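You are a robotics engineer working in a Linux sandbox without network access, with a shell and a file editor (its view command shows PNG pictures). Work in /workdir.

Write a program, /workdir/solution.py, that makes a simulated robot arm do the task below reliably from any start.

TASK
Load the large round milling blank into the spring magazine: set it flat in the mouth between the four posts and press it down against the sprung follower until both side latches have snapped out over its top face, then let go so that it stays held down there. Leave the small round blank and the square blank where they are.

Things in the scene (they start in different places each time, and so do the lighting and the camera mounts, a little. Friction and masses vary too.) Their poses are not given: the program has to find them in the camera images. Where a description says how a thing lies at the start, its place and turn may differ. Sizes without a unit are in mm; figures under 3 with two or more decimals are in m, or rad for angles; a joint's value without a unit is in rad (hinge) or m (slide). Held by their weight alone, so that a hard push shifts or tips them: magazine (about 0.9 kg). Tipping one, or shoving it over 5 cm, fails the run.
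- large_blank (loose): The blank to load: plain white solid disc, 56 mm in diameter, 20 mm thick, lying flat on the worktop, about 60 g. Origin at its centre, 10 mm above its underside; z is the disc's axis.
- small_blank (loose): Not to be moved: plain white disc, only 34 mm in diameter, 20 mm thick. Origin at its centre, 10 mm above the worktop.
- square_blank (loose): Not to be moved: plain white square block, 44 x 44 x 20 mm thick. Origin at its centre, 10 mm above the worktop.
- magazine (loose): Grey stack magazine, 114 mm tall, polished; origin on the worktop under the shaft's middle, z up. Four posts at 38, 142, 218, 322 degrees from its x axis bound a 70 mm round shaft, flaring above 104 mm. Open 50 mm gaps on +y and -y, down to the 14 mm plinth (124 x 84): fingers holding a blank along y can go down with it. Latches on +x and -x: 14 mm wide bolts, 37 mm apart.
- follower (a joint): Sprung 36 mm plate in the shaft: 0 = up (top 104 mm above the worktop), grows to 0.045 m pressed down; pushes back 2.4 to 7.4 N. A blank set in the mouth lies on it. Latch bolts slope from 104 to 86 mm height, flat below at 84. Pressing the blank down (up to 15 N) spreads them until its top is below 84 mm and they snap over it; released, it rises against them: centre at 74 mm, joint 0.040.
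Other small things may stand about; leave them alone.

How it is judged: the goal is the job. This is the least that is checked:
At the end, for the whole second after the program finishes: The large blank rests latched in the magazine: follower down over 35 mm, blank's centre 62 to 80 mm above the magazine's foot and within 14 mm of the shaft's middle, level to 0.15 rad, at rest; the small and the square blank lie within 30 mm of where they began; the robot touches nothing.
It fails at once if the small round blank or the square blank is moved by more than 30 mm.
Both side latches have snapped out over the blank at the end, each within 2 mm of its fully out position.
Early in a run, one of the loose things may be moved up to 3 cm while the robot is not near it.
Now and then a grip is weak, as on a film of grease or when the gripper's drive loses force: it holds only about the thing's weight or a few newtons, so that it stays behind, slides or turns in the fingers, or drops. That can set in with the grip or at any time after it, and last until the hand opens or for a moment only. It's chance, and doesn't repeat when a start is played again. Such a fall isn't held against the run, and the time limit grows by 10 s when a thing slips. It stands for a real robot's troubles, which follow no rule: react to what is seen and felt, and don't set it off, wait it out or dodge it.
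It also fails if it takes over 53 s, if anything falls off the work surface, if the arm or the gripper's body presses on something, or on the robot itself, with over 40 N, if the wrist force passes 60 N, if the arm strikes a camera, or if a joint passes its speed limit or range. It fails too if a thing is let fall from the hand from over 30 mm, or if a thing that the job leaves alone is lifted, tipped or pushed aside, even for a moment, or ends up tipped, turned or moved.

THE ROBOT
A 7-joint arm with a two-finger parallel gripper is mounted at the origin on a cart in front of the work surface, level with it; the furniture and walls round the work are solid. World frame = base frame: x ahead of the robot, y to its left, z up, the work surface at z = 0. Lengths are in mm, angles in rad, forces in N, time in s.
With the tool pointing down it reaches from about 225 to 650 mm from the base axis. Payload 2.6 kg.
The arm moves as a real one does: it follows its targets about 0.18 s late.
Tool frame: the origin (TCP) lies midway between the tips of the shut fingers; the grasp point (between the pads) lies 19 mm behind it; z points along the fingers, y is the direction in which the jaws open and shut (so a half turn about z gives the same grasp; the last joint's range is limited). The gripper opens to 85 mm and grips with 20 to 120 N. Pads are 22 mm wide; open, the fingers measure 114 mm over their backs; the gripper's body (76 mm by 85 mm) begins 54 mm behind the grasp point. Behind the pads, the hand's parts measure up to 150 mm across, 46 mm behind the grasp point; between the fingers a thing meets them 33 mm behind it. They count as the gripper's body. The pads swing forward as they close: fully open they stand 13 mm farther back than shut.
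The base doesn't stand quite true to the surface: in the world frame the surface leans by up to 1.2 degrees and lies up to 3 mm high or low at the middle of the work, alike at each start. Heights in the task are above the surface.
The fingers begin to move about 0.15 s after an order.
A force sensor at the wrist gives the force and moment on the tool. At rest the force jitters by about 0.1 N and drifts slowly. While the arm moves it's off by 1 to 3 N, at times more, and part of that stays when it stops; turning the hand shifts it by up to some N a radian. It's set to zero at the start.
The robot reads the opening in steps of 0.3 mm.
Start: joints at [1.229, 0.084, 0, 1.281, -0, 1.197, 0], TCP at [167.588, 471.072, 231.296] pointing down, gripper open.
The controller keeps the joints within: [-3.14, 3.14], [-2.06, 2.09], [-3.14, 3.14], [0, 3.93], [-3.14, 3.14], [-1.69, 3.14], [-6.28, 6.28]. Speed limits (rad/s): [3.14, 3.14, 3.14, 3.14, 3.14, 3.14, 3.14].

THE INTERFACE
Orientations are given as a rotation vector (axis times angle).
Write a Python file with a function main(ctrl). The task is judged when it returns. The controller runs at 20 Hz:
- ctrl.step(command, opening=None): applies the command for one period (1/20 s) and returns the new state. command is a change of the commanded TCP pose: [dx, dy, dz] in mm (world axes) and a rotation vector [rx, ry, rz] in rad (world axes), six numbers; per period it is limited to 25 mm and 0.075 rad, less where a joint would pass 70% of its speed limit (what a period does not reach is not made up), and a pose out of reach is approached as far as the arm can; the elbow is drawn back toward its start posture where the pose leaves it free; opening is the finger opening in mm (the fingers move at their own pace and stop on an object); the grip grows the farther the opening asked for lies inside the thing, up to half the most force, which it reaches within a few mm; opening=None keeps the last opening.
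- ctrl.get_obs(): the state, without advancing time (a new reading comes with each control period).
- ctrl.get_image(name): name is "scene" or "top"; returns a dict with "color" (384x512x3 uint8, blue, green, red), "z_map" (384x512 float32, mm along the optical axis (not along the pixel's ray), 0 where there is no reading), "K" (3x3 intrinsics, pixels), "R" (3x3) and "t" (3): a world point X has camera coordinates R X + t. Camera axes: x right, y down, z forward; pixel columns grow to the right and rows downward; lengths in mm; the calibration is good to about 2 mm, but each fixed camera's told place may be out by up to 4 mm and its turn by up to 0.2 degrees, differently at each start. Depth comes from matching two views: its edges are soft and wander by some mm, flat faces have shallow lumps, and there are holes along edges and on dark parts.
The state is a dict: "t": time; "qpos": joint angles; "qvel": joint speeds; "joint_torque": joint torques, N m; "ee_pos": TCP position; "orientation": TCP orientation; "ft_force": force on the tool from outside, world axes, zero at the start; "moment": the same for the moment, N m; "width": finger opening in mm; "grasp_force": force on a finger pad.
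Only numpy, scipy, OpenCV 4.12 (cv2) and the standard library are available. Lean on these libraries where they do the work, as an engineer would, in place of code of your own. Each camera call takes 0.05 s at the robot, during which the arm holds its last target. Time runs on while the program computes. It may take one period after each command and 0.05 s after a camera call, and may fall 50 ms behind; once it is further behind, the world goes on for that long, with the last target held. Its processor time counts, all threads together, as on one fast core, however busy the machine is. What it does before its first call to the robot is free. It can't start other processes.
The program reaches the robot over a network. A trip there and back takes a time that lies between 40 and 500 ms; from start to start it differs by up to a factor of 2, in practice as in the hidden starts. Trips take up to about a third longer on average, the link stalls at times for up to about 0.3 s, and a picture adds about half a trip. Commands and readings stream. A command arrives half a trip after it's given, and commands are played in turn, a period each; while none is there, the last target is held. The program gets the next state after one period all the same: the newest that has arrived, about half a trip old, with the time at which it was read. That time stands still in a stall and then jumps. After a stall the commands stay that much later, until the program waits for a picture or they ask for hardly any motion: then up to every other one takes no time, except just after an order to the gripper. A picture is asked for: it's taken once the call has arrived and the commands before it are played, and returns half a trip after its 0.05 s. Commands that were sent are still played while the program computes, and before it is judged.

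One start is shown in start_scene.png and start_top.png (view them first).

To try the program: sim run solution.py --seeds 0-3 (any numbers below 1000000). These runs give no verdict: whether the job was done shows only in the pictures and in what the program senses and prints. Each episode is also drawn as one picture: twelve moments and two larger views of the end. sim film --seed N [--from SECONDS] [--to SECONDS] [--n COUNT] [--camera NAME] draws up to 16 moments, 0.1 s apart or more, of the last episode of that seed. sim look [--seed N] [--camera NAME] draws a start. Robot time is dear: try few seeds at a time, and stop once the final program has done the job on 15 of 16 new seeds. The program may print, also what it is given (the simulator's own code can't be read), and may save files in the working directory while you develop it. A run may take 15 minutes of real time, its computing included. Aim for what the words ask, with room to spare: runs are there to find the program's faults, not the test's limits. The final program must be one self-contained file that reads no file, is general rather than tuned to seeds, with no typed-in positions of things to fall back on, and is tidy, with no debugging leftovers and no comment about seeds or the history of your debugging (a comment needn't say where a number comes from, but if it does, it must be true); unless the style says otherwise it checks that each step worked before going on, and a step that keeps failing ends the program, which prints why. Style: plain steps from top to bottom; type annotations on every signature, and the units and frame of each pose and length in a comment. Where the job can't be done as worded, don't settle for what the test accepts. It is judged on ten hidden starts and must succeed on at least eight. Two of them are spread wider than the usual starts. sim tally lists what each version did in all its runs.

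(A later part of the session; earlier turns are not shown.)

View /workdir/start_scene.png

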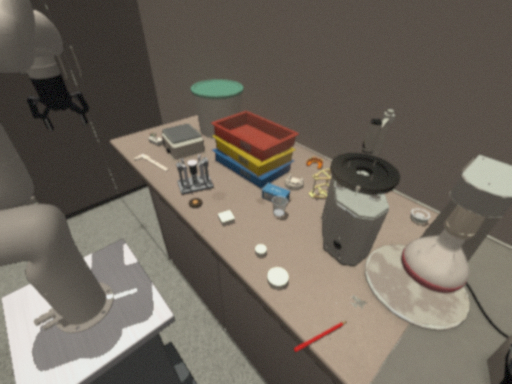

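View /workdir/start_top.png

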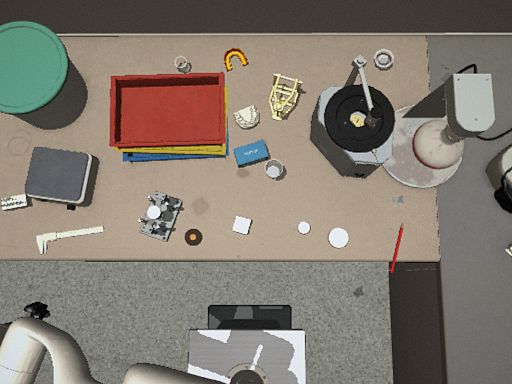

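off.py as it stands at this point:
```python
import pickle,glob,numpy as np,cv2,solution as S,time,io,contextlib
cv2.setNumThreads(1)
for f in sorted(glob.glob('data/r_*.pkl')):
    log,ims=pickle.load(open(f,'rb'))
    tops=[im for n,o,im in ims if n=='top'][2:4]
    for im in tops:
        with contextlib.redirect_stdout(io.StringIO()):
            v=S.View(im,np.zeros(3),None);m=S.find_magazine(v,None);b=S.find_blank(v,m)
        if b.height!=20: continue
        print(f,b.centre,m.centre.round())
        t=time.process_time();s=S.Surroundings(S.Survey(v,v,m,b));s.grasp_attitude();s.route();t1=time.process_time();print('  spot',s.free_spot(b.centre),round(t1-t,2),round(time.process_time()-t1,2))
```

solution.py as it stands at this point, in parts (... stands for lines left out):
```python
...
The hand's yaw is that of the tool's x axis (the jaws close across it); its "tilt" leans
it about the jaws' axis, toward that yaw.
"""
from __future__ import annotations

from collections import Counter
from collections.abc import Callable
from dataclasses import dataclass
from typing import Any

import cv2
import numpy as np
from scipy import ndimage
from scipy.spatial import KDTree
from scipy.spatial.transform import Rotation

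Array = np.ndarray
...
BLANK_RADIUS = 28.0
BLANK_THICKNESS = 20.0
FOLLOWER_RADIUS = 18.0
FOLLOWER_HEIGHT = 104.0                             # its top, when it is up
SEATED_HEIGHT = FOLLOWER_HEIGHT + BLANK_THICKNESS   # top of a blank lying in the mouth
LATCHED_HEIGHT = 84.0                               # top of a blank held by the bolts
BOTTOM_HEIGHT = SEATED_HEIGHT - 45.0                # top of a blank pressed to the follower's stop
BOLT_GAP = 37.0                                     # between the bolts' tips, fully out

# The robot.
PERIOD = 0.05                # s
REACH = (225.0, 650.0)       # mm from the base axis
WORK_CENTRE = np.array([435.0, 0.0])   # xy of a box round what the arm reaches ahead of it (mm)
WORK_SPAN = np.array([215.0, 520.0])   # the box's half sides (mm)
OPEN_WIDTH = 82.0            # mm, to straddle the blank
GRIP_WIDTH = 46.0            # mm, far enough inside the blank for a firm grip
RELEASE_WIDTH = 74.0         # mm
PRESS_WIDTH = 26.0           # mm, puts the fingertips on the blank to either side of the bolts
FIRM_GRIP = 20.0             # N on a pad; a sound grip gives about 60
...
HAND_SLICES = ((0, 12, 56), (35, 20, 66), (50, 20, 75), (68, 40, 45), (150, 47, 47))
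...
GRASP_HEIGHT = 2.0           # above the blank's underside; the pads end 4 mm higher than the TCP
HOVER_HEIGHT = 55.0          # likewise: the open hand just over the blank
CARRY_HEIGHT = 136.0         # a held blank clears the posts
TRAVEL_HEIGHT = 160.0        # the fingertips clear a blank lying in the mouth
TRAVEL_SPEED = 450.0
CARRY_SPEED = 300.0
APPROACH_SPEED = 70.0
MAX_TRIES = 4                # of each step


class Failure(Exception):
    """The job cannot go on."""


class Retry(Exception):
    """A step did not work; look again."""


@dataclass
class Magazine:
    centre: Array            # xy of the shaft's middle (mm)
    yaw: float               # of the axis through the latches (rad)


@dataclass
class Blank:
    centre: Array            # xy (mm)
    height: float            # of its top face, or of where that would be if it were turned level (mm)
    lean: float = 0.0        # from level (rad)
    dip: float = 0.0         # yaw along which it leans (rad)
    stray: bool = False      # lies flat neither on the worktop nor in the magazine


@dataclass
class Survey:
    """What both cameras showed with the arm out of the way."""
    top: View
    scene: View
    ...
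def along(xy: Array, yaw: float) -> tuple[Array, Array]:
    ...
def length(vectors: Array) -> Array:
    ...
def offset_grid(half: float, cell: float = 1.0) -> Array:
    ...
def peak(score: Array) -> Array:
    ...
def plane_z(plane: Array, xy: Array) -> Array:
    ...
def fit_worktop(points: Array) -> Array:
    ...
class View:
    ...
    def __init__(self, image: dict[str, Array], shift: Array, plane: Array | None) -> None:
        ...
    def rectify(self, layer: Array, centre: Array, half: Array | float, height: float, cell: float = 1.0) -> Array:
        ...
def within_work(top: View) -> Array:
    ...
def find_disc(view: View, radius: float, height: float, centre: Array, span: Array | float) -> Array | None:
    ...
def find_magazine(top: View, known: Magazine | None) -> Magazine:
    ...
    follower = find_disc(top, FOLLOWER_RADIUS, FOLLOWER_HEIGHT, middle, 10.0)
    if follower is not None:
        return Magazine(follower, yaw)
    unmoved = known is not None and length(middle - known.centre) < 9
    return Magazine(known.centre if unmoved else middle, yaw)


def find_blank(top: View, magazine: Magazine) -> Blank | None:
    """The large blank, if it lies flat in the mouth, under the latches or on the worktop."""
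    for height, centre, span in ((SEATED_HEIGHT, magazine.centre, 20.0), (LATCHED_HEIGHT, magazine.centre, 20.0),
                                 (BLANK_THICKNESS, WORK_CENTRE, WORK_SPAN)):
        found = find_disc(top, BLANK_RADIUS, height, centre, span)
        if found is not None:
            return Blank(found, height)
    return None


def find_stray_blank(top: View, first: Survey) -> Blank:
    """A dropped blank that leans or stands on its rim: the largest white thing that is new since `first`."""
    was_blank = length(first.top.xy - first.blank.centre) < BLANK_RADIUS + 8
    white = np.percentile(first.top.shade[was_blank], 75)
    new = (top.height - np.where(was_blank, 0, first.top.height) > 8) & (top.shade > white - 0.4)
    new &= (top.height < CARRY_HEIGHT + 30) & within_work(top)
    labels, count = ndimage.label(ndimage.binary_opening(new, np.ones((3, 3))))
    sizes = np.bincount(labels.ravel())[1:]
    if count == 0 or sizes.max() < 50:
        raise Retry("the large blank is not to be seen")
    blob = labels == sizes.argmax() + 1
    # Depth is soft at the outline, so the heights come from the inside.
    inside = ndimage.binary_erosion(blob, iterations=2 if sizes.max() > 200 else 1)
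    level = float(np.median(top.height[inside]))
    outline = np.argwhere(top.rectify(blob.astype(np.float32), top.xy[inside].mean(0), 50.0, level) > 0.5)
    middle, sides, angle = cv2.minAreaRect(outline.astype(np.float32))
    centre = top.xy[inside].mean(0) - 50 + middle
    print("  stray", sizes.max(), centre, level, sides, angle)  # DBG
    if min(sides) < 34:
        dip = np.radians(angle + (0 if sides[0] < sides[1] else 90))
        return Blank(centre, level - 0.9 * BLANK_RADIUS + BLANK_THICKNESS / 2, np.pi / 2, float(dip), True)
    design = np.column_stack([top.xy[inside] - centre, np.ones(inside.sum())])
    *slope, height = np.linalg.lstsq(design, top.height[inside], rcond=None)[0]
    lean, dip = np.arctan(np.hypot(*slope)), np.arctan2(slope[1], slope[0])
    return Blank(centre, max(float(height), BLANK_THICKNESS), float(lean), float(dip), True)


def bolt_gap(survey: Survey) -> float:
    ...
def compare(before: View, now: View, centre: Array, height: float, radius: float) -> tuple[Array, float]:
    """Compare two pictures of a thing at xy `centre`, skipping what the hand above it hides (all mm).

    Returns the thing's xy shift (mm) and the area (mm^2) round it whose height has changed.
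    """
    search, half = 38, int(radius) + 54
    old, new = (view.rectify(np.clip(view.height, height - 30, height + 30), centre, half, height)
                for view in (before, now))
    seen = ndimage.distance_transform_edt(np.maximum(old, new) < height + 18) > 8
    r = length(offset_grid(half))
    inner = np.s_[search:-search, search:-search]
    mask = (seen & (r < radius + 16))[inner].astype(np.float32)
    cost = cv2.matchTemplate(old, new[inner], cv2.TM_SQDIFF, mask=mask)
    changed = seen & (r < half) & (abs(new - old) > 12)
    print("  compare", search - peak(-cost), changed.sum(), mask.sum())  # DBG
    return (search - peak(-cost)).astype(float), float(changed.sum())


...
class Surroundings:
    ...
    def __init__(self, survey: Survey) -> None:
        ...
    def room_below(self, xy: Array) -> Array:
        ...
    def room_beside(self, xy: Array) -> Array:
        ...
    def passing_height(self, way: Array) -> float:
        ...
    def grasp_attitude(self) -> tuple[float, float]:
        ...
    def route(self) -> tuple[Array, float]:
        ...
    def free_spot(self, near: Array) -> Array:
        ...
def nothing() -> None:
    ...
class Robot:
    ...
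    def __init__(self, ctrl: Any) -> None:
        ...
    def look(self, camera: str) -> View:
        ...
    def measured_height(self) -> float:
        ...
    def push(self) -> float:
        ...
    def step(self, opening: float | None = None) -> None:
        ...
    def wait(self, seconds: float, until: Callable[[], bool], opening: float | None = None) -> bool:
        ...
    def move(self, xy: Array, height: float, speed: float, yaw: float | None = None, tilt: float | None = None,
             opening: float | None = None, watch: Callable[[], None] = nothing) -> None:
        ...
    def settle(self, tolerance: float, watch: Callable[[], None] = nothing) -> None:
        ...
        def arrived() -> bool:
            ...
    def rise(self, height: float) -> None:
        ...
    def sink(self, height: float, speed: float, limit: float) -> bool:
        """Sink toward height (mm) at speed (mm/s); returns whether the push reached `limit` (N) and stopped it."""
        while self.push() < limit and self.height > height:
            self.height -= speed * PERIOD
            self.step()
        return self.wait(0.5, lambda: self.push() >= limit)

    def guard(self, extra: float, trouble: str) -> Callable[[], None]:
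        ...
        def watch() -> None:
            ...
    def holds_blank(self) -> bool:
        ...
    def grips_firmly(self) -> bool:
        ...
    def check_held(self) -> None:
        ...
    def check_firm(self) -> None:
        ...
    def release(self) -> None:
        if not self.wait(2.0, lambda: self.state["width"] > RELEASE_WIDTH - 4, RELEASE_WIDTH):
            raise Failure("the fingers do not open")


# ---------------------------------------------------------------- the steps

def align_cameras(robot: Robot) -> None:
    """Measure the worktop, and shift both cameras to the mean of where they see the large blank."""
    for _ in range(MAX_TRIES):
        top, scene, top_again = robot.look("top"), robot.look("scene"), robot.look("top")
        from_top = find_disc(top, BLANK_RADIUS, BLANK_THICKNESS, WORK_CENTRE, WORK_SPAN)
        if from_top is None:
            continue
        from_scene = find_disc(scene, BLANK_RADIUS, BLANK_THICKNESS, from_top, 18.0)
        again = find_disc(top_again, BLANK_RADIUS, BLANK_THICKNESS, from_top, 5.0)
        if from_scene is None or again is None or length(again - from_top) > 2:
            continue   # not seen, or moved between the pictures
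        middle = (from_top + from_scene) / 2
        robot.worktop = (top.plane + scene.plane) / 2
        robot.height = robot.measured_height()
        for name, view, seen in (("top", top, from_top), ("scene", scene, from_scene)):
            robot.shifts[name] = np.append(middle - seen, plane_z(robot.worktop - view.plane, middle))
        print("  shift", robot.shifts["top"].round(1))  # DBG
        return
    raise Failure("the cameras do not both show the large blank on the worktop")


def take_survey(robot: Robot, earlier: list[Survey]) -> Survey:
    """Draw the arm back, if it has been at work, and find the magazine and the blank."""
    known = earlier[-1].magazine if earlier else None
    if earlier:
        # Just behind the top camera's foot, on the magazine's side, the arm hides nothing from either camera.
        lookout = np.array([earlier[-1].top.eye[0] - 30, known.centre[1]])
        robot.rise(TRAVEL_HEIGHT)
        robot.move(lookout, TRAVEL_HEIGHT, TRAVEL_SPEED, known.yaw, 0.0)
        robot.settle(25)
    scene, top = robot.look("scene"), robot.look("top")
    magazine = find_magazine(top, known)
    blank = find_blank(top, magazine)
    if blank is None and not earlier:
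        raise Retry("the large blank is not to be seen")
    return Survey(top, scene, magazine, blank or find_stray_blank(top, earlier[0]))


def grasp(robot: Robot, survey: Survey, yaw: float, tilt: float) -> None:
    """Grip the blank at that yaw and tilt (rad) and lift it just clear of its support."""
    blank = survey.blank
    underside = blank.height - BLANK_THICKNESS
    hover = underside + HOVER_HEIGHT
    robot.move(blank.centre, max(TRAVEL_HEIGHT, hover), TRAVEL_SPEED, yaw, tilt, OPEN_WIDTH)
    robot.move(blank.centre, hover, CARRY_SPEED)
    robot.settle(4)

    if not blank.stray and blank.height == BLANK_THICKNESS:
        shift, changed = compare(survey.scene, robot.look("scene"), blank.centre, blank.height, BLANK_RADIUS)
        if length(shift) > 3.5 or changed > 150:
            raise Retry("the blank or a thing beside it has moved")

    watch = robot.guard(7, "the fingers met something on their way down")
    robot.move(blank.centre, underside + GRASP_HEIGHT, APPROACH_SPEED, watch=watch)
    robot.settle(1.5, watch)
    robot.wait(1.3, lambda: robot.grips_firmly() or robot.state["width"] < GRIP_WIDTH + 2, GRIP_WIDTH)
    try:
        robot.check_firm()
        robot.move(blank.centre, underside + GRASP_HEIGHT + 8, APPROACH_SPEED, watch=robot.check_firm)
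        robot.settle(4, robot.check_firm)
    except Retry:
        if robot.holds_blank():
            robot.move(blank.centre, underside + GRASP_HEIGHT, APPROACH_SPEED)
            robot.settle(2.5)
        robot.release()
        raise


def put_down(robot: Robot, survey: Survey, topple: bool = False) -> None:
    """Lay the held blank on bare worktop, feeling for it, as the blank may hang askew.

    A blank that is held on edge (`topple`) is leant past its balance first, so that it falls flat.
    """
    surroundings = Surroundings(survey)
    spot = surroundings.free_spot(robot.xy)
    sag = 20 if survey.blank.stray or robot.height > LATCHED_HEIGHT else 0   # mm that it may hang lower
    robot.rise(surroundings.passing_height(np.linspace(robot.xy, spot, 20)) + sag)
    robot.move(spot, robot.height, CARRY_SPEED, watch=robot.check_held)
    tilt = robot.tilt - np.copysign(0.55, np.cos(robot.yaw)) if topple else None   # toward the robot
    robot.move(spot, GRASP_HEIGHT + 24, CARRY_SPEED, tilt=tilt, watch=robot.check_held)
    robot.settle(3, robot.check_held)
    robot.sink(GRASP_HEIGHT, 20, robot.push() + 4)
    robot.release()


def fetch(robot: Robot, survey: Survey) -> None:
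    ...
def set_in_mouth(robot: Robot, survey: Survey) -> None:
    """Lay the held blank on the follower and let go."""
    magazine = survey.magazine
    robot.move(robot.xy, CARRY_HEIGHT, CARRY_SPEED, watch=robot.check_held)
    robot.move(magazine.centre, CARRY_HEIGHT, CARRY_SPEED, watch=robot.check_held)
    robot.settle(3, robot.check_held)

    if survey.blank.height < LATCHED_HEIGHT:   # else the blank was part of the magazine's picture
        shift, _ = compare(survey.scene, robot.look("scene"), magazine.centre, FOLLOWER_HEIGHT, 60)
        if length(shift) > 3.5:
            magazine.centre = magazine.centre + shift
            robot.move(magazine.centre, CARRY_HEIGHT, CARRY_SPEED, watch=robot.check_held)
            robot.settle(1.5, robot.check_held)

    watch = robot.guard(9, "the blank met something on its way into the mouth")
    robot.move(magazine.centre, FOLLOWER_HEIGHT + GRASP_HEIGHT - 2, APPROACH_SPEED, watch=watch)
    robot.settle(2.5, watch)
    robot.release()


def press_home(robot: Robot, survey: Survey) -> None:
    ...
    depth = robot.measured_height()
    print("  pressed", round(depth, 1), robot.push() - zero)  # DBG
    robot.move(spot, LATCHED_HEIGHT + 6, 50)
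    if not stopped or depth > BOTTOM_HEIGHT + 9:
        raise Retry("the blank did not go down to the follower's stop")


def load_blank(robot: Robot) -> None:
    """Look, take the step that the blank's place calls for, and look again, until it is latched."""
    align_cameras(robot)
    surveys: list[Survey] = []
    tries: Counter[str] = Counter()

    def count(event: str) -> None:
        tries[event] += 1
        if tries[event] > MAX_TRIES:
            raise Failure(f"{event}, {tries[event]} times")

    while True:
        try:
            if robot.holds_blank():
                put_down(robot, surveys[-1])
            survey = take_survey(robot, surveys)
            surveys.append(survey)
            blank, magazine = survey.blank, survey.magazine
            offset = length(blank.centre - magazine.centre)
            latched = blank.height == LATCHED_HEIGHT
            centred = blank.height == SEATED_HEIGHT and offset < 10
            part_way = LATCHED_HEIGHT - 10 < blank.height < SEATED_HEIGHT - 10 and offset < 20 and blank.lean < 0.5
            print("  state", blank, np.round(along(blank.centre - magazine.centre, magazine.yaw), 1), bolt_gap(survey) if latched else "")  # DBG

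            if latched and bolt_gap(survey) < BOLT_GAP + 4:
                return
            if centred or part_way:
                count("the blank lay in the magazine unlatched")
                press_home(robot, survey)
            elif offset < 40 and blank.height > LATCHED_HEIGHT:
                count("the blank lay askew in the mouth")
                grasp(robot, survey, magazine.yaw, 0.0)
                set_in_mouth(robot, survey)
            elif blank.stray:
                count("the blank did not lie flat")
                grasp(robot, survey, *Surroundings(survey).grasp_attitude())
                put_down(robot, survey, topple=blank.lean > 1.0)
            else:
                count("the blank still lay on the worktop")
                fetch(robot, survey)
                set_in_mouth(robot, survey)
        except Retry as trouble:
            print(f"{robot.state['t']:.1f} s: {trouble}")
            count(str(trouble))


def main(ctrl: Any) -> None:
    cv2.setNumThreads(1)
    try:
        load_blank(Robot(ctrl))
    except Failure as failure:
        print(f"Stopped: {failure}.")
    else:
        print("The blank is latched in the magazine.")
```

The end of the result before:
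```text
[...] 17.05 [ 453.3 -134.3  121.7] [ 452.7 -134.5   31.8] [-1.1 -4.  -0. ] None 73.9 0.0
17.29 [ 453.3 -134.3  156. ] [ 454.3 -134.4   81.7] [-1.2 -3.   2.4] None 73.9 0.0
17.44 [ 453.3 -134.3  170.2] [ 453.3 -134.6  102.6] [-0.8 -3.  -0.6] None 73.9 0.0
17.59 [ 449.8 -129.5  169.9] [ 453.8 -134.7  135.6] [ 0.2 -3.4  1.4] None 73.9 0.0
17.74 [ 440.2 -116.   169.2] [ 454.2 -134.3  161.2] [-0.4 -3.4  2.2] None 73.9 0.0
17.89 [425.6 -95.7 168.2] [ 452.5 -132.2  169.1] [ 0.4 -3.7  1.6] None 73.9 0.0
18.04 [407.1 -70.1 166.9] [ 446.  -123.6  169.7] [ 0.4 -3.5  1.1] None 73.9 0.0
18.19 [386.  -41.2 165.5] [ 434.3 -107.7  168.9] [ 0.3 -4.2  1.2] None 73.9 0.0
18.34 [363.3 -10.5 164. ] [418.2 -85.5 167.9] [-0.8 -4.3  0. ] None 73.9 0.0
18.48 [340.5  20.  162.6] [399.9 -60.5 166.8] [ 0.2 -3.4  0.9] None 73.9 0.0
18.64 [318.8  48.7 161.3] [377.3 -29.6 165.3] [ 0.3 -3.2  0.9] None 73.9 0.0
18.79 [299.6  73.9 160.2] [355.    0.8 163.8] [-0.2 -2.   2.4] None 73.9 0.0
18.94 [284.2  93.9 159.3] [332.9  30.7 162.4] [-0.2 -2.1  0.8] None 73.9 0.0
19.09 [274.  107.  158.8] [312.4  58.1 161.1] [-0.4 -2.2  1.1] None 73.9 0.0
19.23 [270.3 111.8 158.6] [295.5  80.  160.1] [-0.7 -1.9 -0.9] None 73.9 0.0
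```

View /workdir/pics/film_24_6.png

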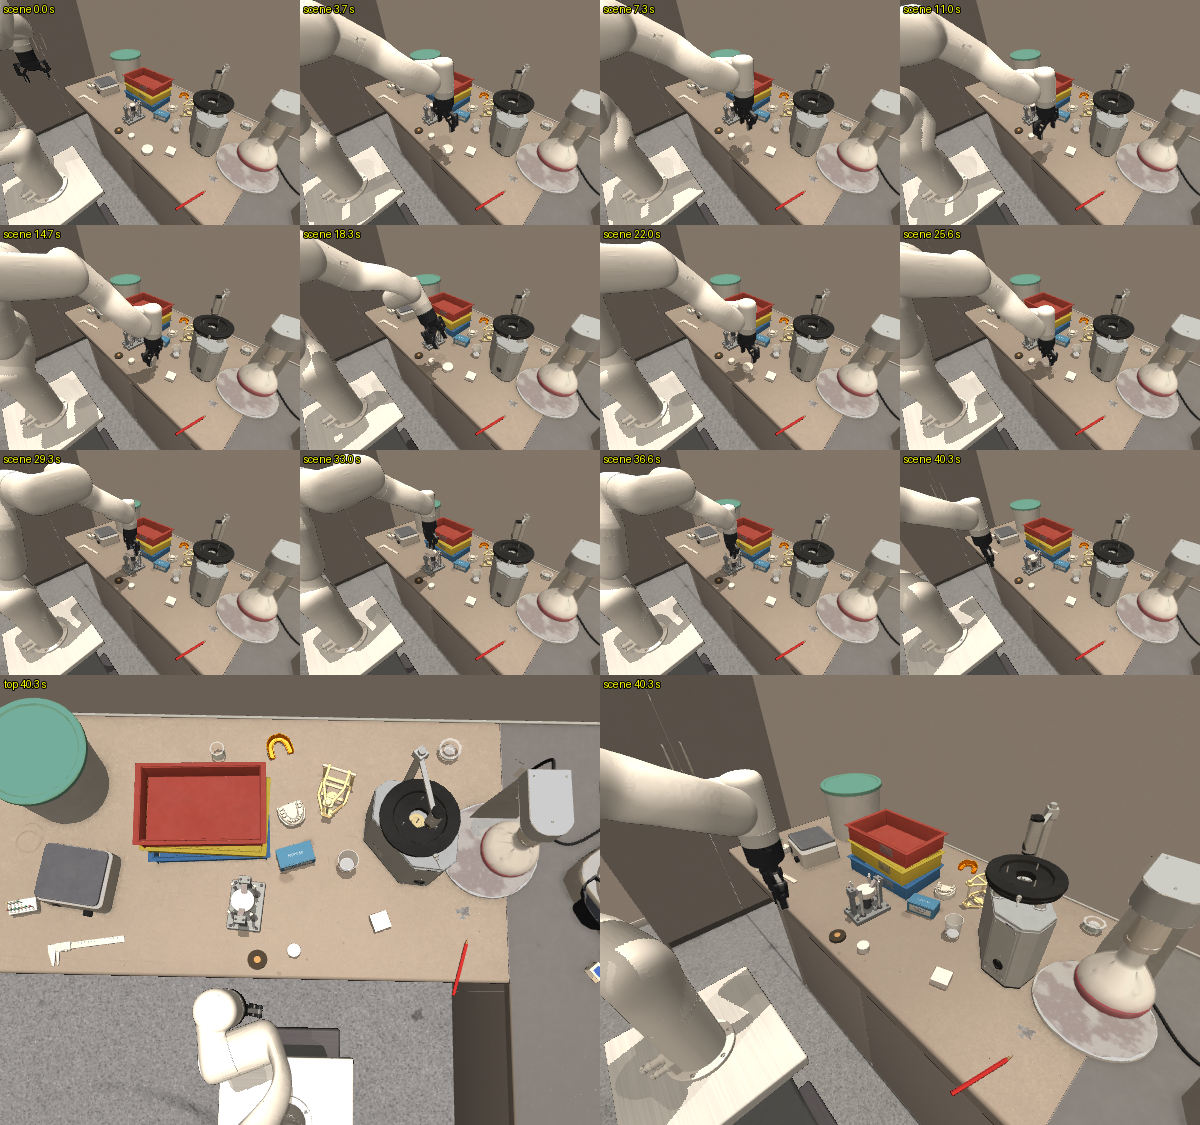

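```bash
cd /workdir; cat > e4.py <<'E'
exec(open('ed.py').read())
s=''.join(l for l in s.splitlines(True) if '# DBG' not in l)
rep("from dataclasses import dataclass\n","from dataclasses import dataclass\nfrom enum import Enum\n")
rep('''@dataclass
class Blank:
''','''class Place(Enum):
    """How the large blank lies."""
    WORKTOP = "flat on the worktop"
    MOUTH = "flat in the mouth"
    DOWN = "down in the magazine"
    ASKEW = "askew"


@dataclass
class Blank:
    place: Place
''')
rep("    stray: bool = False      # lies flat neither on the worktop nor in the magazine\n","")
rep("MAX_TRIES = 4                # of each step","MAX_TRIES = 5                # of a step\nMAX_PRESSES = 3")
func('find_blank','''
def find_blank(top: View, magazine: Magazine) -> Blank | None:
    """The large blank, if it lies flat in the mouth, under the latches or on the worktop."""
    for place, height, centre, span in ((Place.MOUTH, SEATED_HEIGHT, magazine.centre, 20.0),
                                        (Place.DOWN, LATCHED_HEIGHT, magazine.centre, 20.0),
                                        (Place.WORKTOP, BLANK_THICKNESS, WORK_CENTRE, WORK_SPAN)):
        found = find_disc(top, BLANK_RADIUS, height, centre, span)
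        if found is not None:
            return Blank(place, found, height)
    return None
''')
rep("def find_stray_blank(","def find_askew_blank(")
rep('''    if min(sides) < 34:
        dip = np.radians(angle + (0 if sides[0] < sides[1] else 90))
        return Blank(centre, level - 0.9 * BLANK_RADIUS + BLANK_THICKNESS / 2, np.pi / 2, float(dip), True)
''','''    if min(sides) < 34:   # on its rim, whose median height lies 20 mm above the centre
        dip = np.radians(angle + (0 if sides[0] < sides[1] else 90))
        return Blank(Place.ASKEW, centre, level - 20 + BLANK_THICKNESS / 2, np.pi / 2, float(dip))
''')
rep("on its rim, whose median height lies 20 mm above the centre","on its rim, which shows from above at about 20 mm over its centre")
rep("return Blank(centre, max(float(height), BLANK_THICKNESS), float(lean), float(dip), True)","return Blank(Place.ASKEW, centre, max(float(height), BLANK_THICKNESS), float(lean), float(dip))")
rep('''    cost = cv2.matchTemplate(old, new[inner]''','''    if mask.sum() < radius ** 2:   # too little of it shows to tell
        return np.zeros(2), 0.0
    cost = cv2.matchTemplate(old, new[inner]''')
rep('''    """Compare two pictures of a thing at xy `centre`, skipping what the hand above it hides (all mm).
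''','''    """Compare two pictures of a thing of that xy centre, height and radius (mm), except where the hand hides it.
''')
rep("BOLT_GAP = 37.0                                     # between the bolts' tips, fully out","BOLT_GAP = 37.0                                     # between the bolts' tips, fully out\nMAGAZINE_RADIUS = 60.0                              # to the ends of the latch housings")
rep('''        while self.push() < limit and self.height > height:
            self.height -= speed * PERIOD
            self.step()
''','''        last_reading = None
        while self.push() < limit and self.height > height:
            if self.state["t"] != last_reading:   # no further while the link stalls
                self.height -= speed * PERIOD
            last_reading = self.state["t"]
            self.step()
''')
func('align_cameras','''
def align_cameras(robot: Robot) -> None:
    """Measure the worktop, and shift both cameras to the mean of where they see the large blank."""
    for _ in range(MAX_TRIES):
        top, scene, top_again = robot.look("top"), robot.look("scene"), robot.look("top")
        from_top = find_disc(top, BLANK_RADIUS, BLANK_THICKNESS, WORK_CENTRE, WORK_SPAN)
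        if from_top is None:
            continue
        again = find_disc(top_again, BLANK_RADIUS, BLANK_THICKNESS, from_top, 5.0)
        if again is None or length(again - from_top) > 2:
            continue   # it was moved between the pictures
        from_scene = find_disc(scene, BLANK_RADIUS, BLANK_THICKNESS, from_top, 18.0)
        half_gap = np.zeros(2) if from_scene is None else (from_scene - from_top) / 2
        robot.worktop = (top.plane + scene.plane) / 2
        robot.height = robot.measured_height()
        for name, view, shift in (("top", top, half_gap), ("scene", scene, -half_gap)):
            robot.shifts[name] = np.append(shift, plane_z(robot.worktop - view.plane, from_top))
        return
    raise Failure("the large blank is not to be seen on the worktop")
''')
rep('''    if blank is None and not earlier:
        raise Retry("the large blank is not to be seen")
    return Survey(top, scene, magazine, blank or find_stray_blank(top, earlier[0]))
''','''    if blank is None:
        if not earlier:
            raise Retry("the large blank is not to be seen")
        blank = find_askew_blank(top, earlier[0])
    if blank.place is Place.WORKTOP:
        shift, _ = compare(scene, robot.look("scene"), magazine.centre, FOLLOWER_HEIGHT, MAGAZINE_RADIUS)
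        if length(shift) > MOVED:
            raise Retry("the magazine moved between the pictures")
    return Survey(top, scene, magazine, blank)
''')
rep("MAX_TRIES = 5 ","MOVED = 3.5                  # mm; a smaller shift between two pictures is taken for noise\nMAX_TRIES = 5 ")
s=s.replace("length(shift) > 3.5","length(shift) > MOVED")
rep("if not blank.stray and blank.height == BLANK_THICKNESS:","if blank.place is Place.WORKTOP:")
rep("survey.blank.stray or","survey.blank.place is Place.ASKEW or")
rep('''    tilt = robot.tilt - np.copysign(0.55, np.cos(robot.yaw)) if topple else None   # toward the robot
''','''    tilt = robot.tilt
    if topple:
        reach = 120 * np.array([np.cos(robot.yaw), np.sin(robot.yaw)])   # of the leant wrist, xy (mm)
        ahead, behind = surroundings.room_beside(np.array([spot + reach, spot - reach]))
        tilt += 0.55 if ahead > behind else -0.55
''')
rep("robot.sink(GRASP_HEIGHT, 20, robot.push() + 4)","robot.sink(GRASP_HEIGHT, 12, robot.push() + 4)")
rep("if survey.blank.height < LATCHED_HEIGHT:   # else the blank was part of the magazine's picture","if survey.blank.place is Place.WORKTOP:   # else the blank was part of the magazine's picture")
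rep("FOLLOWER_HEIGHT, 60)","FOLLOWER_HEIGHT, MAGAZINE_RADIUS)")
func('load_blank','''
def is_latched(survey: Survey) -> bool:
    """Whether the blank stays down by itself, with both bolts out over its face."""
    if survey.blank.place is not Place.DOWN:
        return False
    gap = bolt_gap(survey)
    print(f"The bolts stand {gap:.0f} mm apart over it.")
    return gap < BOLT_GAP + 4


def count_try(tries: Counter[str], reason: str, limit: int = MAX_TRIES) -> None:
    """Give up once the same reason to act has come up more than `limit` times."""
    tries[reason] += 1
    if tries[reason] > limit:
        raise Failure(f"{reason}, after {limit} tries")


def take_next_step(robot: Robot, survey: Survey, tries: Counter[str]) -> None:
    """Do what the blank's place calls for."""
    blank, magazine = survey.blank, survey.magazine
    offset = length(blank.centre - magazine.centre)
    seated = blank.place is Place.MOUTH and offset < 10
    part_way_down = BOTTOM_HEIGHT - 5 < blank.height < SEATED_HEIGHT - 10 and offset < 20 and blank.lean < 0.5
    if seated or part_way_down:
        count_try(tries, "the blank does not latch", MAX_PRESSES)
        press_home(robot, survey)
    elif offset < 40 and blank.height > LATCHED_HEIGHT:
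        count_try(tries, "the blank does not sit right in the mouth")
        grasp(robot, survey, magazine.yaw, 0.0)
        set_in_mouth(robot, survey)
    elif blank.place is Place.ASKEW:
        count_try(tries, "the blank does not lie flat")
        grasp(robot, survey, *Surroundings(survey).grasp_attitude())
        put_down(robot, survey, topple=blank.lean > 1.0)
    else:
        count_try(tries, "the blank is still on the worktop")
        fetch(robot, survey)
        set_in_mouth(robot, survey)


def load_blank(robot: Robot) -> None:
    """Look, take the next step and look again, until the blank is latched."""
    align_cameras(robot)
    surveys: list[Survey] = []
    tries: Counter[str] = Counter()
    while True:
        try:
            if robot.holds_blank():   # a step was broken off
                put_down(robot, surveys[-1])
            survey = take_survey(robot, surveys)
            surveys.append(survey)
            offset = length(survey.blank.centre - survey.magazine.centre)
            print(f"{robot.state['t']:.1f} s: the blank lies {survey.blank.place.value}, "
                  f"{offset:.0f} mm from the shaft's middle.")
            if is_latched(survey):
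                return
            take_next_step(robot, survey, tries)
        except Retry as trouble:
            print(f"{robot.state['t']:.1f} s: {trouble}.")
            count_try(tries, str(trouble))
''')
open('solution.py','w').write(s)
E
python3 e4.py; cat solution.py; awk 'length>120' solution.py; OMP_NUM_THREADS=1 python3 off.py | tail -4
```

```text
"""Load the large round blank into the spring magazine.

The blank is picked up, set on the follower and released. Once the top camera shows it
lying in the mouth, it is pressed down with the fingertips until the latches hold it.
After every step the program looks again and goes on from what it sees.

Units: mm, rad, N, s. Positions (xy, xyz) are in the world frame, a "height" is measured
up from the worktop, and a "yaw" is a turn about the world's z axis from its x axis.
The hand's yaw is that of the tool's x axis (the jaws close across it); its "tilt" leans
it about the jaws' axis, toward that yaw.
"""
from __future__ import annotations

from collections import Counter
from collections.abc import Callable
from dataclasses import dataclass
from enum import Enum
from typing import Any

import cv2
import numpy as np
from scipy import ndimage
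from scipy.spatial import KDTree
from scipy.spatial.transform import Rotation

Array = np.ndarray

# The parts (mm).
BLANK_RADIUS = 28.0
BLANK_THICKNESS = 20.0
FOLLOWER_RADIUS = 18.0
FOLLOWER_HEIGHT = 104.0                             # its top, when it is up
SEATED_HEIGHT = FOLLOWER_HEIGHT + BLANK_THICKNESS   # top of a blank lying in the mouth
LATCHED_HEIGHT = 84.0                               # top of a blank held by the bolts
BOTTOM_HEIGHT = SEATED_HEIGHT - 45.0                # top of a blank pressed to the follower's stop
BOLT_GAP = 37.0                                     # between the bolts' tips, fully out
MAGAZINE_RADIUS = 60.0                              # to the ends of the latch housings

# The robot.
PERIOD = 0.05                # s
REACH = (225.0, 650.0)       # mm from the base axis
WORK_CENTRE = np.array([435.0, 0.0])   # xy of a box round what the arm reaches ahead of it (mm)
WORK_SPAN = np.array([215.0, 520.0])   # the box's half sides (mm)
OPEN_WIDTH = 82.0            # mm, to straddle the blank
GRIP_WIDTH = 46.0            # mm, far enough inside the blank for a firm grip
RELEASE_WIDTH = 74.0         # mm
PRESS_WIDTH = 26.0           # mm, puts the fingertips on the blank to either side of the bolts
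FIRM_GRIP = 20.0             # N on a pad; a sound grip gives about 60
# The open hand in slices: from this far behind the TCP on, its half sizes along tool x and y (mm).
HAND_SLICES = ((0, 12, 56), (35, 20, 66), (50, 20, 75), (68, 40, 45), (150, 47, 47))

# The plan. Heights are those of the TCP (mm), speeds are peaks (mm/s).
GRASP_HEIGHT = 2.0           # above the blank's underside; the pads end 4 mm higher than the TCP
HOVER_HEIGHT = 55.0          # likewise: the open hand just over the blank
CARRY_HEIGHT = 136.0         # a held blank clears the posts
TRAVEL_HEIGHT = 160.0        # the fingertips clear a blank lying in the mouth
TRAVEL_SPEED = 450.0
CARRY_SPEED = 300.0
APPROACH_SPEED = 70.0
MOVED = 3.5                  # mm; a smaller shift between two pictures is taken for noise
MAX_TRIES = 5                # of a step
MAX_PRESSES = 3


class Failure(Exception):
    """The job cannot go on."""


class Retry(Exception):
    """A step did not work; look again."""


@dataclass
class Magazine:
    centre: Array            # xy of the shaft's middle (mm)
    yaw: float               # of the axis through the latches (rad)


class Place(Enum):
    """How the large blank lies."""
    WORKTOP = "flat on the worktop"
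    MOUTH = "flat in the mouth"
    DOWN = "down in the magazine"
    ASKEW = "askew"


@dataclass
class Blank:
    place: Place
    centre: Array            # xy (mm)
    height: float            # of its top face, or of where that would be if it were turned level (mm)
    lean: float = 0.0        # from level (rad)
    dip: float = 0.0         # yaw along which it leans (rad)


@dataclass
class Survey:
    """What both cameras showed with the arm out of the way."""
    top: View
    scene: View
    magazine: Magazine
    blank: Blank


# ---------------------------------------------------------------- geometry

def along(xy: Array, yaw: float) -> tuple[Array, Array]:
    """Components (mm) of world offsets xy along and across the direction yaw."""
    c, s = np.cos(yaw), np.sin(yaw)
    return xy @ [c, s], xy @ [-s, c]


def length(vectors: Array) -> Array:
    """Length of each vector along the last axis."""
    return np.linalg.norm(vectors, axis=-1)


def offset_grid(half: float, cell: float = 1.0) -> Array:
    """A square grid of xy offsets (mm) from -half to half."""
    return np.moveaxis(np.mgrid[-half:half + cell / 2:cell, -half:half + cell / 2:cell], 0, -1).astype(np.float32)


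def peak(score: Array) -> Array:
    """Index of a map's greatest value."""
    return np.array(np.unravel_index(score.argmax(), score.shape))


def plane_z(plane: Array, xy: Array) -> Array:
    """World z (mm) at xy of the plane z = plane[0] x + plane[1] y + plane[2]."""
    return xy @ plane[:2] + plane[2]


def fit_worktop(points: Array) -> Array:
    """The plane through those world points (xyz, mm) that lie on the worktop within reach."""
    x, y, z = points.reshape(-1, 3).T
    near = (x > REACH[0]) & (np.hypot(x, y) < REACH[1]) & (abs(z) < 20)
    design, z = np.column_stack([x[near], y[near], np.ones(near.sum())]), z[near]
    keep = np.ones(len(z), bool)
    for _ in range(6):
        plane = np.linalg.lstsq(design[keep], z[keep], rcond=None)[0]
        error = z - design @ plane
        keep = abs(error) < 2.2 * error[keep].std()
    return plane


# ---------------------------------------------------------------- seeing

class View:
    """One picture: for each pixel its world xy (mm), its height (mm) and its log brightness."""

    def __init__(self, image: dict[str, Array], shift: Array, plane: Array | None) -> None:
        """shift: xyz correction (mm) of the camera's told place; plane: the worktop, if known."""
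        self.K, self.R = np.asarray(image["K"]), np.asarray(image["R"])
        self.eye = -self.R.T @ image["t"] + shift   # xyz of the camera (mm)
        depth = image["z_map"]
        nearest = ndimage.distance_transform_edt(depth <= 0, return_distances=False, return_indices=True)
        depth = cv2.medianBlur(depth[tuple(nearest)], 3)
        v, u = np.indices(depth.shape)
        rays = np.stack([u, v, np.ones_like(u)], -1) @ (np.linalg.inv(self.K).T @ self.R)
        points = self.eye + rays * depth[..., None]
        self.plane = fit_worktop(points[::2, ::2]) if plane is None else plane
        self.xy = points[..., :2]
        self.height = (points[..., 2] - plane_z(self.plane, self.xy)).astype(np.float32)
        self.shade = np.log(cv2.cvtColor(image["color"], cv2.COLOR_BGR2GRAY).astype(np.float32) + 30)

    def rectify(self, layer: Array, centre: Array, half: Array | float, height: float, cell: float = 1.0) -> Array:
        """Resample a layer on the level `height`: item [i, j] lies at xy = centre - half + cell (i, j) (mm)."""
        corner = centre - half
        origin = np.append(corner, plane_z(self.plane, corner) + height) - self.eye
        grid = np.column_stack([[0, cell, cell * self.plane[1]], [cell, 0, cell * self.plane[0]], origin])
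        rows, columns = (2 * np.broadcast_to(half, 2) / cell).astype(int) + 1
        return cv2.warpPerspective(layer, self.K @ self.R @ grid, (columns, rows),
                                   flags=cv2.INTER_LINEAR | cv2.WARP_INVERSE_MAP, borderMode=cv2.BORDER_REPLICATE)


def within_work(top: View) -> Array:
    """The top view's pixels that show the work: ahead of the drawn-back arm and not far beyond its reach."""
    return (top.xy[..., 0] > top.eye[0] + 40) & (length(top.xy) < REACH[1] + 100)


def find_disc(view: View, radius: float, height: float, centre: Array, span: Array | float) -> Array | None:
    """xy of a bright disc with its top face at `height`, at most `span` from centre (all mm)."""
    pad = radius + 6
    offsets = offset_grid(pad)
    r = length(offsets) + 1e-6
    # The share of the rim along which the picture brightens inward.
    slopes = np.gradient(cv2.GaussianBlur(view.rectify(view.shade, centre, span + pad, height), (0, 0), 1.2))
    strength = np.hypot(*slopes) + 0.01
    ring = np.exp(-0.5 * (r - radius) ** 2)
    inward = -offsets * (ring / ring.sum() / r)[..., None]
    rim = sum(cv2.matchTemplate(slopes[k] / strength, inward[..., k], cv2.TM_CCORR) for k in (0, 1))
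    # The share of the face that lies at the right height.
    level = (abs(view.rectify(view.height, centre, span + pad, height) - height) < 9).astype(np.float32)
    face = (r < radius - 6).astype(np.float32)
    cover = cv2.matchTemplate(level, face / face.sum(), cv2.TM_CCORR)
    score = np.where(cover > 0.5, rim, 0)
    return centre - span + peak(score) if score.max() > 0.5 else None


def find_magazine(top: View, known: Magazine | None) -> Magazine:
    """Find the bar that the latches form at the mouth's height, then the follower in its middle."""
    centre, span = (WORK_CENTRE, WORK_SPAN) if known is None else (known.centre, 50.0)
    pad, cell = 80.0, 2.0
    height = top.rectify(top.height, centre, span + pad, FOLLOWER_HEIGHT, cell)
    tall = ((height > 70) & (height < 135)).astype(np.float32)
    fits = []
    for yaw in np.radians(np.arange(-90, 90, 9)):
        u, v = np.abs(along(offset_grid(pad, cell), yaw))
        r = np.hypot(u, v)
        bar = (u < 60) & ((v < 7) | ((u > 42) & (v < 14)) | (r < 17))
        around = (r < pad) & ((v > 36) | ((u > 46) & (v > 22)) | (u > 68))
        score = cv2.matchTemplate(tall, (bar / bar.sum() - around / around.sum()).astype(np.float32), cv2.TM_CCORR)
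        fits.append((score.max(), yaw, centre - span + cell * peak(score)))
    score, yaw, middle = max(fits, key=lambda fit: fit[0])
    if score < 0.55:
        raise Retry("the magazine is not to be seen")
    points = centre - span - pad + cell * np.argwhere(tall)
    u, v = along(points - middle, yaw)
    front, back = (points[(abs(u - end) < 15) & (abs(v) < 24)].mean(0) for end in (55, -55))
    middle, yaw = (front + back) / 2, float(np.arctan2(*(front - back)[::-1]))
    # Depth edges are some mm out, so the follower's outline, now or as last seen, is the better centre.
    follower = find_disc(top, FOLLOWER_RADIUS, FOLLOWER_HEIGHT, middle, 10.0)
    if follower is not None:
        return Magazine(follower, yaw)
    unmoved = known is not None and length(middle - known.centre) < 9
    return Magazine(known.centre if unmoved else middle, yaw)


def find_blank(top: View, magazine: Magazine) -> Blank | None:
    """The large blank, if it lies flat in the mouth, under the latches or on the worktop."""
    for place, height, centre, span in ((Place.MOUTH, SEATED_HEIGHT, magazine.centre, 20.0),
                                        (Place.DOWN, LATCHED_HEIGHT, magazine.centre, 20.0),
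                                        (Place.WORKTOP, BLANK_THICKNESS, WORK_CENTRE, WORK_SPAN)):
        found = find_disc(top, BLANK_RADIUS, height, centre, span)
        if found is not None:
            return Blank(place, found, height)
    return None


def find_askew_blank(top: View, first: Survey) -> Blank:
    """A dropped blank that leans or stands on its rim: the largest white thing that is new since `first`."""
    was_blank = length(first.top.xy - first.blank.centre) < BLANK_RADIUS + 8
    white = np.percentile(first.top.shade[was_blank], 75)
    new = (top.height - np.where(was_blank, 0, first.top.height) > 8) & (top.shade > white - 0.4)
    new &= (top.height < CARRY_HEIGHT + 30) & within_work(top)
    labels, count = ndimage.label(ndimage.binary_opening(new, np.ones((3, 3))))
    sizes = np.bincount(labels.ravel())[1:]
    if count == 0 or sizes.max() < 50:
        raise Retry("the large blank is not to be seen")
    blob = labels == sizes.argmax() + 1
    # Depth is soft at the outline, so the heights come from the inside.
    inside = ndimage.binary_erosion(blob, iterations=2 if sizes.max() > 200 else 1)
    level = float(np.median(top.height[inside]))
    outline = np.argwhere(top.rectify(blob.astype(np.float32), top.xy[inside].mean(0), 50.0, level) > 0.5)
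    middle, sides, angle = cv2.minAreaRect(outline.astype(np.float32))
    centre = top.xy[inside].mean(0) - 50 + middle
    if min(sides) < 34:   # on its rim, which shows from above at about 20 mm over its centre
        dip = np.radians(angle + (0 if sides[0] < sides[1] else 90))
        return Blank(Place.ASKEW, centre, level - 20 + BLANK_THICKNESS / 2, np.pi / 2, float(dip))
    design = np.column_stack([top.xy[inside] - centre, np.ones(inside.sum())])
    *slope, height = np.linalg.lstsq(design, top.height[inside], rcond=None)[0]
    lean, dip = np.arctan(np.hypot(*slope)), np.arctan2(slope[1], slope[0])
    return Blank(Place.ASKEW, centre, max(float(height), BLANK_THICKNESS), float(lean), float(dip))


def bolt_gap(survey: Survey) -> float:
    """Length (mm) of white face that shows between the bolts over a pressed-down blank."""
    shade = survey.top.rectify(survey.top.shade, survey.blank.centre, 40.0, LATCHED_HEIGHT + 2)
    u, _ = along(offset_grid(40.0), survey.magazine.yaw)
    _, v = along(offset_grid(40.0) + survey.blank.centre - survey.magazine.centre, survey.magazine.yaw)
    steps = np.arange(-33, 34)
    profile = ndimage.mean(shade, np.where(abs(v) < 3, np.round(u), np.inf), steps)
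    slope = np.gradient(ndimage.gaussian_filter1d(profile, 1.0))
    return float(steps[np.where(steps > 10, slope, 0).argmin()] - steps[np.where(steps < -10, slope, 0).argmax()])


def compare(before: View, now: View, centre: Array, height: float, radius: float) -> tuple[Array, float]:
    """Compare two pictures of a thing of that xy centre, height and radius (mm), except where the hand hides it.

    Returns the thing's xy shift (mm) and the area (mm^2) round it whose height has changed.
    """
    search, half = 38, int(radius) + 54
    old, new = (view.rectify(np.clip(view.height, height - 30, height + 30), centre, half, height)
                for view in (before, now))
    seen = ndimage.distance_transform_edt(np.maximum(old, new) < height + 18) > 8
    r = length(offset_grid(half))
    inner = np.s_[search:-search, search:-search]
    mask = (seen & (r < radius + 16))[inner].astype(np.float32)
    if mask.sum() < radius ** 2:   # too little of it shows to tell
        return np.zeros(2), 0.0
    cost = cv2.matchTemplate(old, new[inner], cv2.TM_SQDIFF, mask=mask)
    changed = seen & (r < half) & (abs(new - old) > 12)
    return (search - peak(-cost)).astype(float), float(changed.sum())


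# ---------------------------------------------------------------- planning

class Surroundings:
    """All that stands on the worktop besides the large blank, as points with xy and height (mm)."""

    def __init__(self, survey: Survey) -> None:
        top, self.survey = survey.top, survey
        raised = ndimage.binary_opening(top.height > 7, np.ones((2, 2))) & within_work(top)
        raised &= length(top.xy - survey.blank.centre) > BLANK_RADIUS + 11
< truncated lines 305-401 >
...ctrl.get_obs()
        return view

    def measured_height(self) -> float:
        """Height of the TCP as last read (mm)."""
        return float(self.state["ee_pos"][2] - plane_z(self.worktop, self.state["ee_pos"][:2]))

    def push(self) -> float:
        """The upward force on the tool (N), with the sensor's offset."""
        return float(self.state["ft_force"][2])

    def step(self, opening: float | None = None) -> None:
        """Command the hand's place, and its opening (mm), for one period."""
        slope = Rotation.from_rotvec([self.worktop[1], -self.worktop[0], 0])
        rotation = slope * Rotation.from_euler("xyz", [np.pi, self.tilt, self.yaw])
        # A tilted hand pivots about the pads' contact, 10 mm behind the TCP, and rises to keep their corners clear.
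        contact = np.append(self.xy, plane_z(self.worktop, self.xy) + self.height + 10 + 10 * abs(self.tilt))
        position = contact + rotation.apply([0, 0, 10])
        turn = (rotation * self.rotation.inv()).as_rotvec()
        self.state = self.ctrl.step(np.concatenate([position - self.position, turn]), opening)
        self.position, self.rotation = position, rotation

    def wait(self, seconds: float, until: Callable[[], bool], opening: float | None = None) -> bool:
        """Hold the pose until `until` comes true; returns whether it did so in time."""
        for _ in range(round(seconds / PERIOD)):
            if until():
                return True
            self.step(opening)
        return until()

    def move(self, xy: Array, height: float, speed: float, yaw: float | None = None, tilt: float | None = None,
             opening: float | None = None, watch: Callable[[], None] = nothing) -> None:
        """Go straight to xy and height (mm), turning to yaw and tilt (rad). `watch` may raise to stop the move."""
        start = np.array([*self.xy, self.height, self.yaw, self.tilt])
        change = np.array([*xy, height, self.yaw if yaw is None else yaw, self.tilt if tilt is None else tilt]) - start
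        distance, angle = length(change[:3]), length(change[3:])
        # A cubic profile, kept within the speed, 1500 mm/s^2 and 1.2 rad/s.
        duration = max(1.5 * distance / speed, np.sqrt(6 * distance / 1500), 1.5 * angle / 1.2, PERIOD)
        for s in np.linspace(0, 1, int(np.ceil(duration / PERIOD)) + 1)[1:]:
            place = start + s * s * (3 - 2 * s) * change
            self.xy, (self.height, self.yaw, self.tilt) = place[:2], place[2:]
            self.step(opening)
            watch()

    def settle(self, tolerance: float, watch: Callable[[], None] = nothing) -> None:
        """Wait until the TCP is within tolerance (mm) of its commanded place."""
        def arrived() -> bool:
            watch()
            return bool(length(self.state["ee_pos"] - self.position) < tolerance)

        if not self.wait(2.0, arrived):
            raise Retry("the arm does not reach its target")

    def rise(self, height: float) -> None:
        """Go straight up to at least that height (mm)."""
        if self.height < height - 1:
            self.move(self.xy, height, CARRY_SPEED)

    def sink(self, height: float, speed: float, limit: float) -> bool:
        """Sink toward height (mm) at speed (mm/s); returns whether the push reached `limit` (N) and stopped it."""
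        last_reading = None
        while self.push() < limit and self.height > height:
            if self.state["t"] != last_reading:   # no further while the link stalls
                self.height -= speed * PERIOD
            last_reading = self.state["t"]
            self.step()
        return self.wait(0.5, lambda: self.push() >= limit)

    def guard(self, extra: float, trouble: str) -> Callable[[], None]:
        """A watch that raises once the upward force has grown by `extra` (N)."""
        limit = self.push() + extra

        def watch() -> None:
            if self.push() > limit:
                raise Retry(trouble)

        return watch

    def holds_blank(self) -> bool:
        return bool(abs(self.state["width"] - 2 * BLANK_RADIUS) < 6)

    def grips_firmly(self) -> bool:
        return self.holds_blank() and self.state["grasp_force"] > FIRM_GRIP

    def check_held(self) -> None:
        if not self.holds_blank():
            raise Retry("the blank slipped out of the fingers")

    def check_firm(self) -> None:
        self.check_held()
        if not self.grips_firmly():
            raise Retry("the grip has gone weak")

    def release(self) -> None:
        if not self.wait(2.0, lambda: self.state["width"] > RELEASE_WIDTH - 4, RELEASE_WIDTH):
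            raise Failure("the fingers do not open")


# ---------------------------------------------------------------- the steps

def align_cameras(robot: Robot) -> None:
    """Measure the worktop, and shift both cameras to the mean of where they see the large blank."""
    for _ in range(MAX_TRIES):
        top, scene, top_again = robot.look("top"), robot.look("scene"), robot.look("top")
        from_top = find_disc(top, BLANK_RADIUS, BLANK_THICKNESS, WORK_CENTRE, WORK_SPAN)
        if from_top is None:
            continue
        again = find_disc(top_again, BLANK_RADIUS, BLANK_THICKNESS, from_top, 5.0)
        if again is None or length(again - from_top) > 2:
            continue   # it was moved between the pictures
        from_scene = find_disc(scene, BLANK_RADIUS, BLANK_THICKNESS, from_top, 18.0)
        half_gap = np.zeros(2) if from_scene is None else (from_scene - from_top) / 2
        robot.worktop = (top.plane + scene.plane) / 2
        robot.height = robot.measured_height()
        for name, view, shift in (("top", top, half_gap), ("scene", scene, -half_gap)):
            robot.shifts[name] = np.append(shift, plane_z(robot.worktop - view.plane, from_top))
        return
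    raise Failure("the large blank is not to be seen on the worktop")


def take_survey(robot: Robot, earlier: list[Survey]) -> Survey:
    """Draw the arm back, if it has been at work, and find the magazine and the blank."""
    known = earlier[-1].magazine if earlier else None
    if earlier:
        # Just behind the top camera's foot, on the magazine's side, the arm hides nothing from either camera.
        lookout = np.array([earlier[-1].top.eye[0] - 30, known.centre[1]])
        robot.rise(TRAVEL_HEIGHT)
        robot.move(lookout, TRAVEL_HEIGHT, TRAVEL_SPEED, known.yaw, 0.0)
        robot.settle(25)
    scene, top = robot.look("scene"), robot.look("top")
    magazine = find_magazine(top, known)
    blank = find_blank(top, magazine)
    if blank is None:
        if not earlier:
            raise Retry("the large blank is not to be seen")
        blank = find_askew_blank(top, earlier[0])
    if blank.place is Place.WORKTOP:
        shift, _ = compare(scene, robot.look("scene"), magazine.centre, FOLLOWER_HEIGHT, MAGAZINE_RADIUS)
        if length(shift) > MOVED:
            raise Retry("the magazine moved between the pictures")
    return Survey(top, scene, magazine, blank)


def grasp(robot: Robot, survey: Survey, yaw: float, tilt: float) -> None:
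    """Grip the blank at that yaw and tilt (rad) and lift it just clear of its support."""
    blank = survey.blank
    underside = blank.height - BLANK_THICKNESS
    hover = underside + HOVER_HEIGHT
    robot.move(blank.centre, max(TRAVEL_HEIGHT, hover), TRAVEL_SPEED, yaw, tilt, OPEN_WIDTH)
    robot.move(blank.centre, hover, CARRY_SPEED)
    robot.settle(4)

    if blank.place is Place.WORKTOP:
        shift, changed = compare(survey.scene, robot.look("scene"), blank.centre, blank.height, BLANK_RADIUS)
        if length(shift) > MOVED or changed > 150:
            raise Retry("the blank or a thing beside it has moved")

    watch = robot.guard(7, "the fingers met something on their way down")
    robot.move(blank.centre, underside + GRASP_HEIGHT, APPROACH_SPEED, watch=watch)
    robot.settle(1.5, watch)
    robot.wait(1.3, lambda: robot.grips_firmly() or robot.state["width"] < GRIP_WIDTH + 2, GRIP_WIDTH)
    try:
        robot.check_firm()
        robot.move(blank.centre, underside + GRASP_HEIGHT + 8, APPROACH_SPEED, watch=robot.check_firm)
        robot.settle(4, robot.check_firm)
    except Retry:
        if robot.holds_blank():
            robot.move(blank.centre, underside + GRASP_HEIGHT, APPROACH_SPEED)
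            robot.settle(2.5)
        robot.release()
        raise


def put_down(robot: Robot, survey: Survey, topple: bool = False) -> None:
    """Lay the held blank on bare worktop, feeling for it, as the blank may hang askew.

    A blank that is held on edge (`topple`) is leant past its balance first, so that it falls flat.
    """
    surroundings = Surroundings(survey)
    spot = surroundings.free_spot(robot.xy)
    sag = 20 if survey.blank.place is Place.ASKEW or robot.height > LATCHED_HEIGHT else 0   # mm that it may hang lower
    robot.rise(surroundings.passing_height(np.linspace(robot.xy, spot, 20)) + sag)
    robot.move(spot, robot.height, CARRY_SPEED, watch=robot.check_held)
    tilt = robot.tilt
    if topple:
        reach = 120 * np.array([np.cos(robot.yaw), np.sin(robot.yaw)])   # of the leant wrist, xy (mm)
        ahead, behind = surroundings.room_beside(np.array([spot + reach, spot - reach]))
        tilt += 0.55 if ahead > behind else -0.55
    robot.move(spot, GRASP_HEIGHT + 24, CARRY_SPEED, tilt=tilt, watch=robot.check_held)
    robot.settle(3, robot.check_held)
    robot.sink(GRASP_HEIGHT, 12, robot.push() + 4)
    robot.release()


def fetch(robot: Robot, survey: Survey) -> None:
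    """Pick the blank up from the worktop and carry it, low, to the magazine's side."""
    surroundings = Surroundings(survey)
    yaw, tilt = surroundings.grasp_attitude()
    (via, end), height = surroundings.route()
    grasp(robot, survey, yaw, tilt)
    robot.move(robot.xy, height, CARRY_SPEED, watch=robot.check_firm)
    robot.move(via, height, CARRY_SPEED, watch=robot.check_firm)
    robot.move(end, height, CARRY_SPEED, survey.magazine.yaw, watch=robot.check_firm)


def set_in_mouth(robot: Robot, survey: Survey) -> None:
    """Lay the held blank on the follower and let go."""
    magazine = survey.magazine
    robot.move(robot.xy, CARRY_HEIGHT, CARRY_SPEED, watch=robot.check_held)
    robot.move(magazine.centre, CARRY_HEIGHT, CARRY_SPEED, watch=robot.check_held)
    robot.settle(3, robot.check_held)

    if survey.blank.place is Place.WORKTOP:   # else the blank was part of the magazine's picture
        shift, _ = compare(survey.scene, robot.look("scene"), magazine.centre, FOLLOWER_HEIGHT, MAGAZINE_RADIUS)
        if length(shift) > MOVED:
            magazine.centre = magazine.centre + shift
            robot.move(magazine.centre, CARRY_HEIGHT, CARRY_SPEED, watch=robot.check_held)
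            robot.settle(1.5, robot.check_held)

    watch = robot.guard(9, "the blank met something on its way into the mouth")
    robot.move(magazine.centre, FOLLOWER_HEIGHT + GRASP_HEIGHT - 2, APPROACH_SPEED, watch=watch)
    robot.settle(2.5, watch)
    robot.release()


def press_home(robot: Robot, survey: Survey) -> None:
    """Press the blank down to the follower's stop, which lies 5 mm past the latching depth."""
    spot = (survey.magazine.centre + survey.blank.centre) / 2
    robot.move(spot, SEATED_HEIGHT + 20, TRAVEL_SPEED, survey.magazine.yaw, 0.0, PRESS_WIDTH)
    robot.settle(3)
    zero, watch = robot.push(), robot.guard(25, "the blank jams in the shaft")
    robot.move(spot, LATCHED_HEIGHT + 1, 45, watch=watch)
    robot.wait(1.0, lambda: robot.measured_height() < LATCHED_HEIGHT + 8)
    # The bolts are spread by now, and the follower's spring gives 7.4 N at most: 12 N is the stop.
    stopped = robot.sink(BOTTOM_HEIGHT - 14, 8, zero + 12)
    depth = robot.measured_height()
    robot.move(spot, LATCHED_HEIGHT + 6, 50)
    if not stopped or depth > BOTTOM_HEIGHT + 9:
        raise Retry("the blank did not go down to the follower's stop")


def is_latched(survey: Survey) -> bool:
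    """Whether the blank stays down by itself, with both bolts out over its face."""
    if survey.blank.place is not Place.DOWN:
        return False
    gap = bolt_gap(survey)
    print(f"The bolts stand {gap:.0f} mm apart over it.")
    return gap < BOLT_GAP + 4


def count_try(tries: Counter[str], reason: str, limit: int = MAX_TRIES) -> None:
    """Give up once the same reason to act has come up more than `limit` times."""
    tries[reason] += 1
    if tries[reason] > limit:
        raise Failure(f"{reason}, after {limit} tries")


def take_next_step(robot: Robot, survey: Survey, tries: Counter[str]) -> None:
    """Do what the blank's place calls for."""
    blank, magazine = survey.blank, survey.magazine
    offset = length(blank.centre - magazine.centre)
    seated = blank.place is Place.MOUTH and offset < 10
    part_way_down = BOTTOM_HEIGHT - 5 < blank.height < SEATED_HEIGHT - 10 and offset < 20 and blank.lean < 0.5
    if seated or part_way_down:
        count_try(tries, "the blank does not latch", MAX_PRESSES)
        press_home(robot, survey)
    elif offset < 40 and blank.height > LATCHED_HEIGHT:
        count_try(tries, "the blank does not sit right in the mouth")
        grasp(robot, survey, magazine.yaw, 0.0)
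        set_in_mouth(robot, survey)
    elif blank.place is Place.ASKEW:
        count_try(tries, "the blank does not lie flat")
        grasp(robot, survey, *Surroundings(survey).grasp_attitude())
        put_down(robot, survey, topple=blank.lean > 1.0)
    else:
        count_try(tries, "the blank is still on the worktop")
        fetch(robot, survey)
        set_in_mouth(robot, survey)


def load_blank(robot: Robot) -> None:
    """Look, take the next step and look again, until the blank is latched."""
    align_cameras(robot)
    surveys: list[Survey] = []
    tries: Counter[str] = Counter()
    while True:
        try:
            if robot.holds_blank():   # a step was broken off
                put_down(robot, surveys[-1])
            survey = take_survey(robot, surveys)
            surveys.append(survey)
            offset = length(survey.blank.centre - survey.magazine.centre)
            print(f"{robot.state['t']:.1f} s: the blank lies {survey.blank.place.value}, "
                  f"{offset:.0f} mm from the shaft's middle.")
            if is_latched(survey):
                return
            take_next_step(robot, survey, tries)
        except Retry as trouble:
            print(f"{robot.state['t']:.1f} s: {trouble}.")
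            count_try(tries, str(trouble))


def main(ctrl: Any) -> None:
    cv2.setNumThreads(1)
    try:
        load_blank(Robot(ctrl))
    except Failure as failure:
        print(f"Stopped: {failure}.")
    else:
        print("The blank is latched in the magazine.")
data/r_6e3b112c.pkl [ 375. -245.] [457. 229.]
  spot [ 445. -245.] 0.03 0.0
data/r_74e03a64.pkl [ 407. -139.] [515. 110.]
  spot [ 457. -129.] 0.03 0.0
Traceback (most recent call last):
  File "/workdir/off.py", line 9, in <module>
    if b.height!=20: continue
       ^^^^^^^^
AttributeError: 'NoneType' object has no attribute 'height'
```

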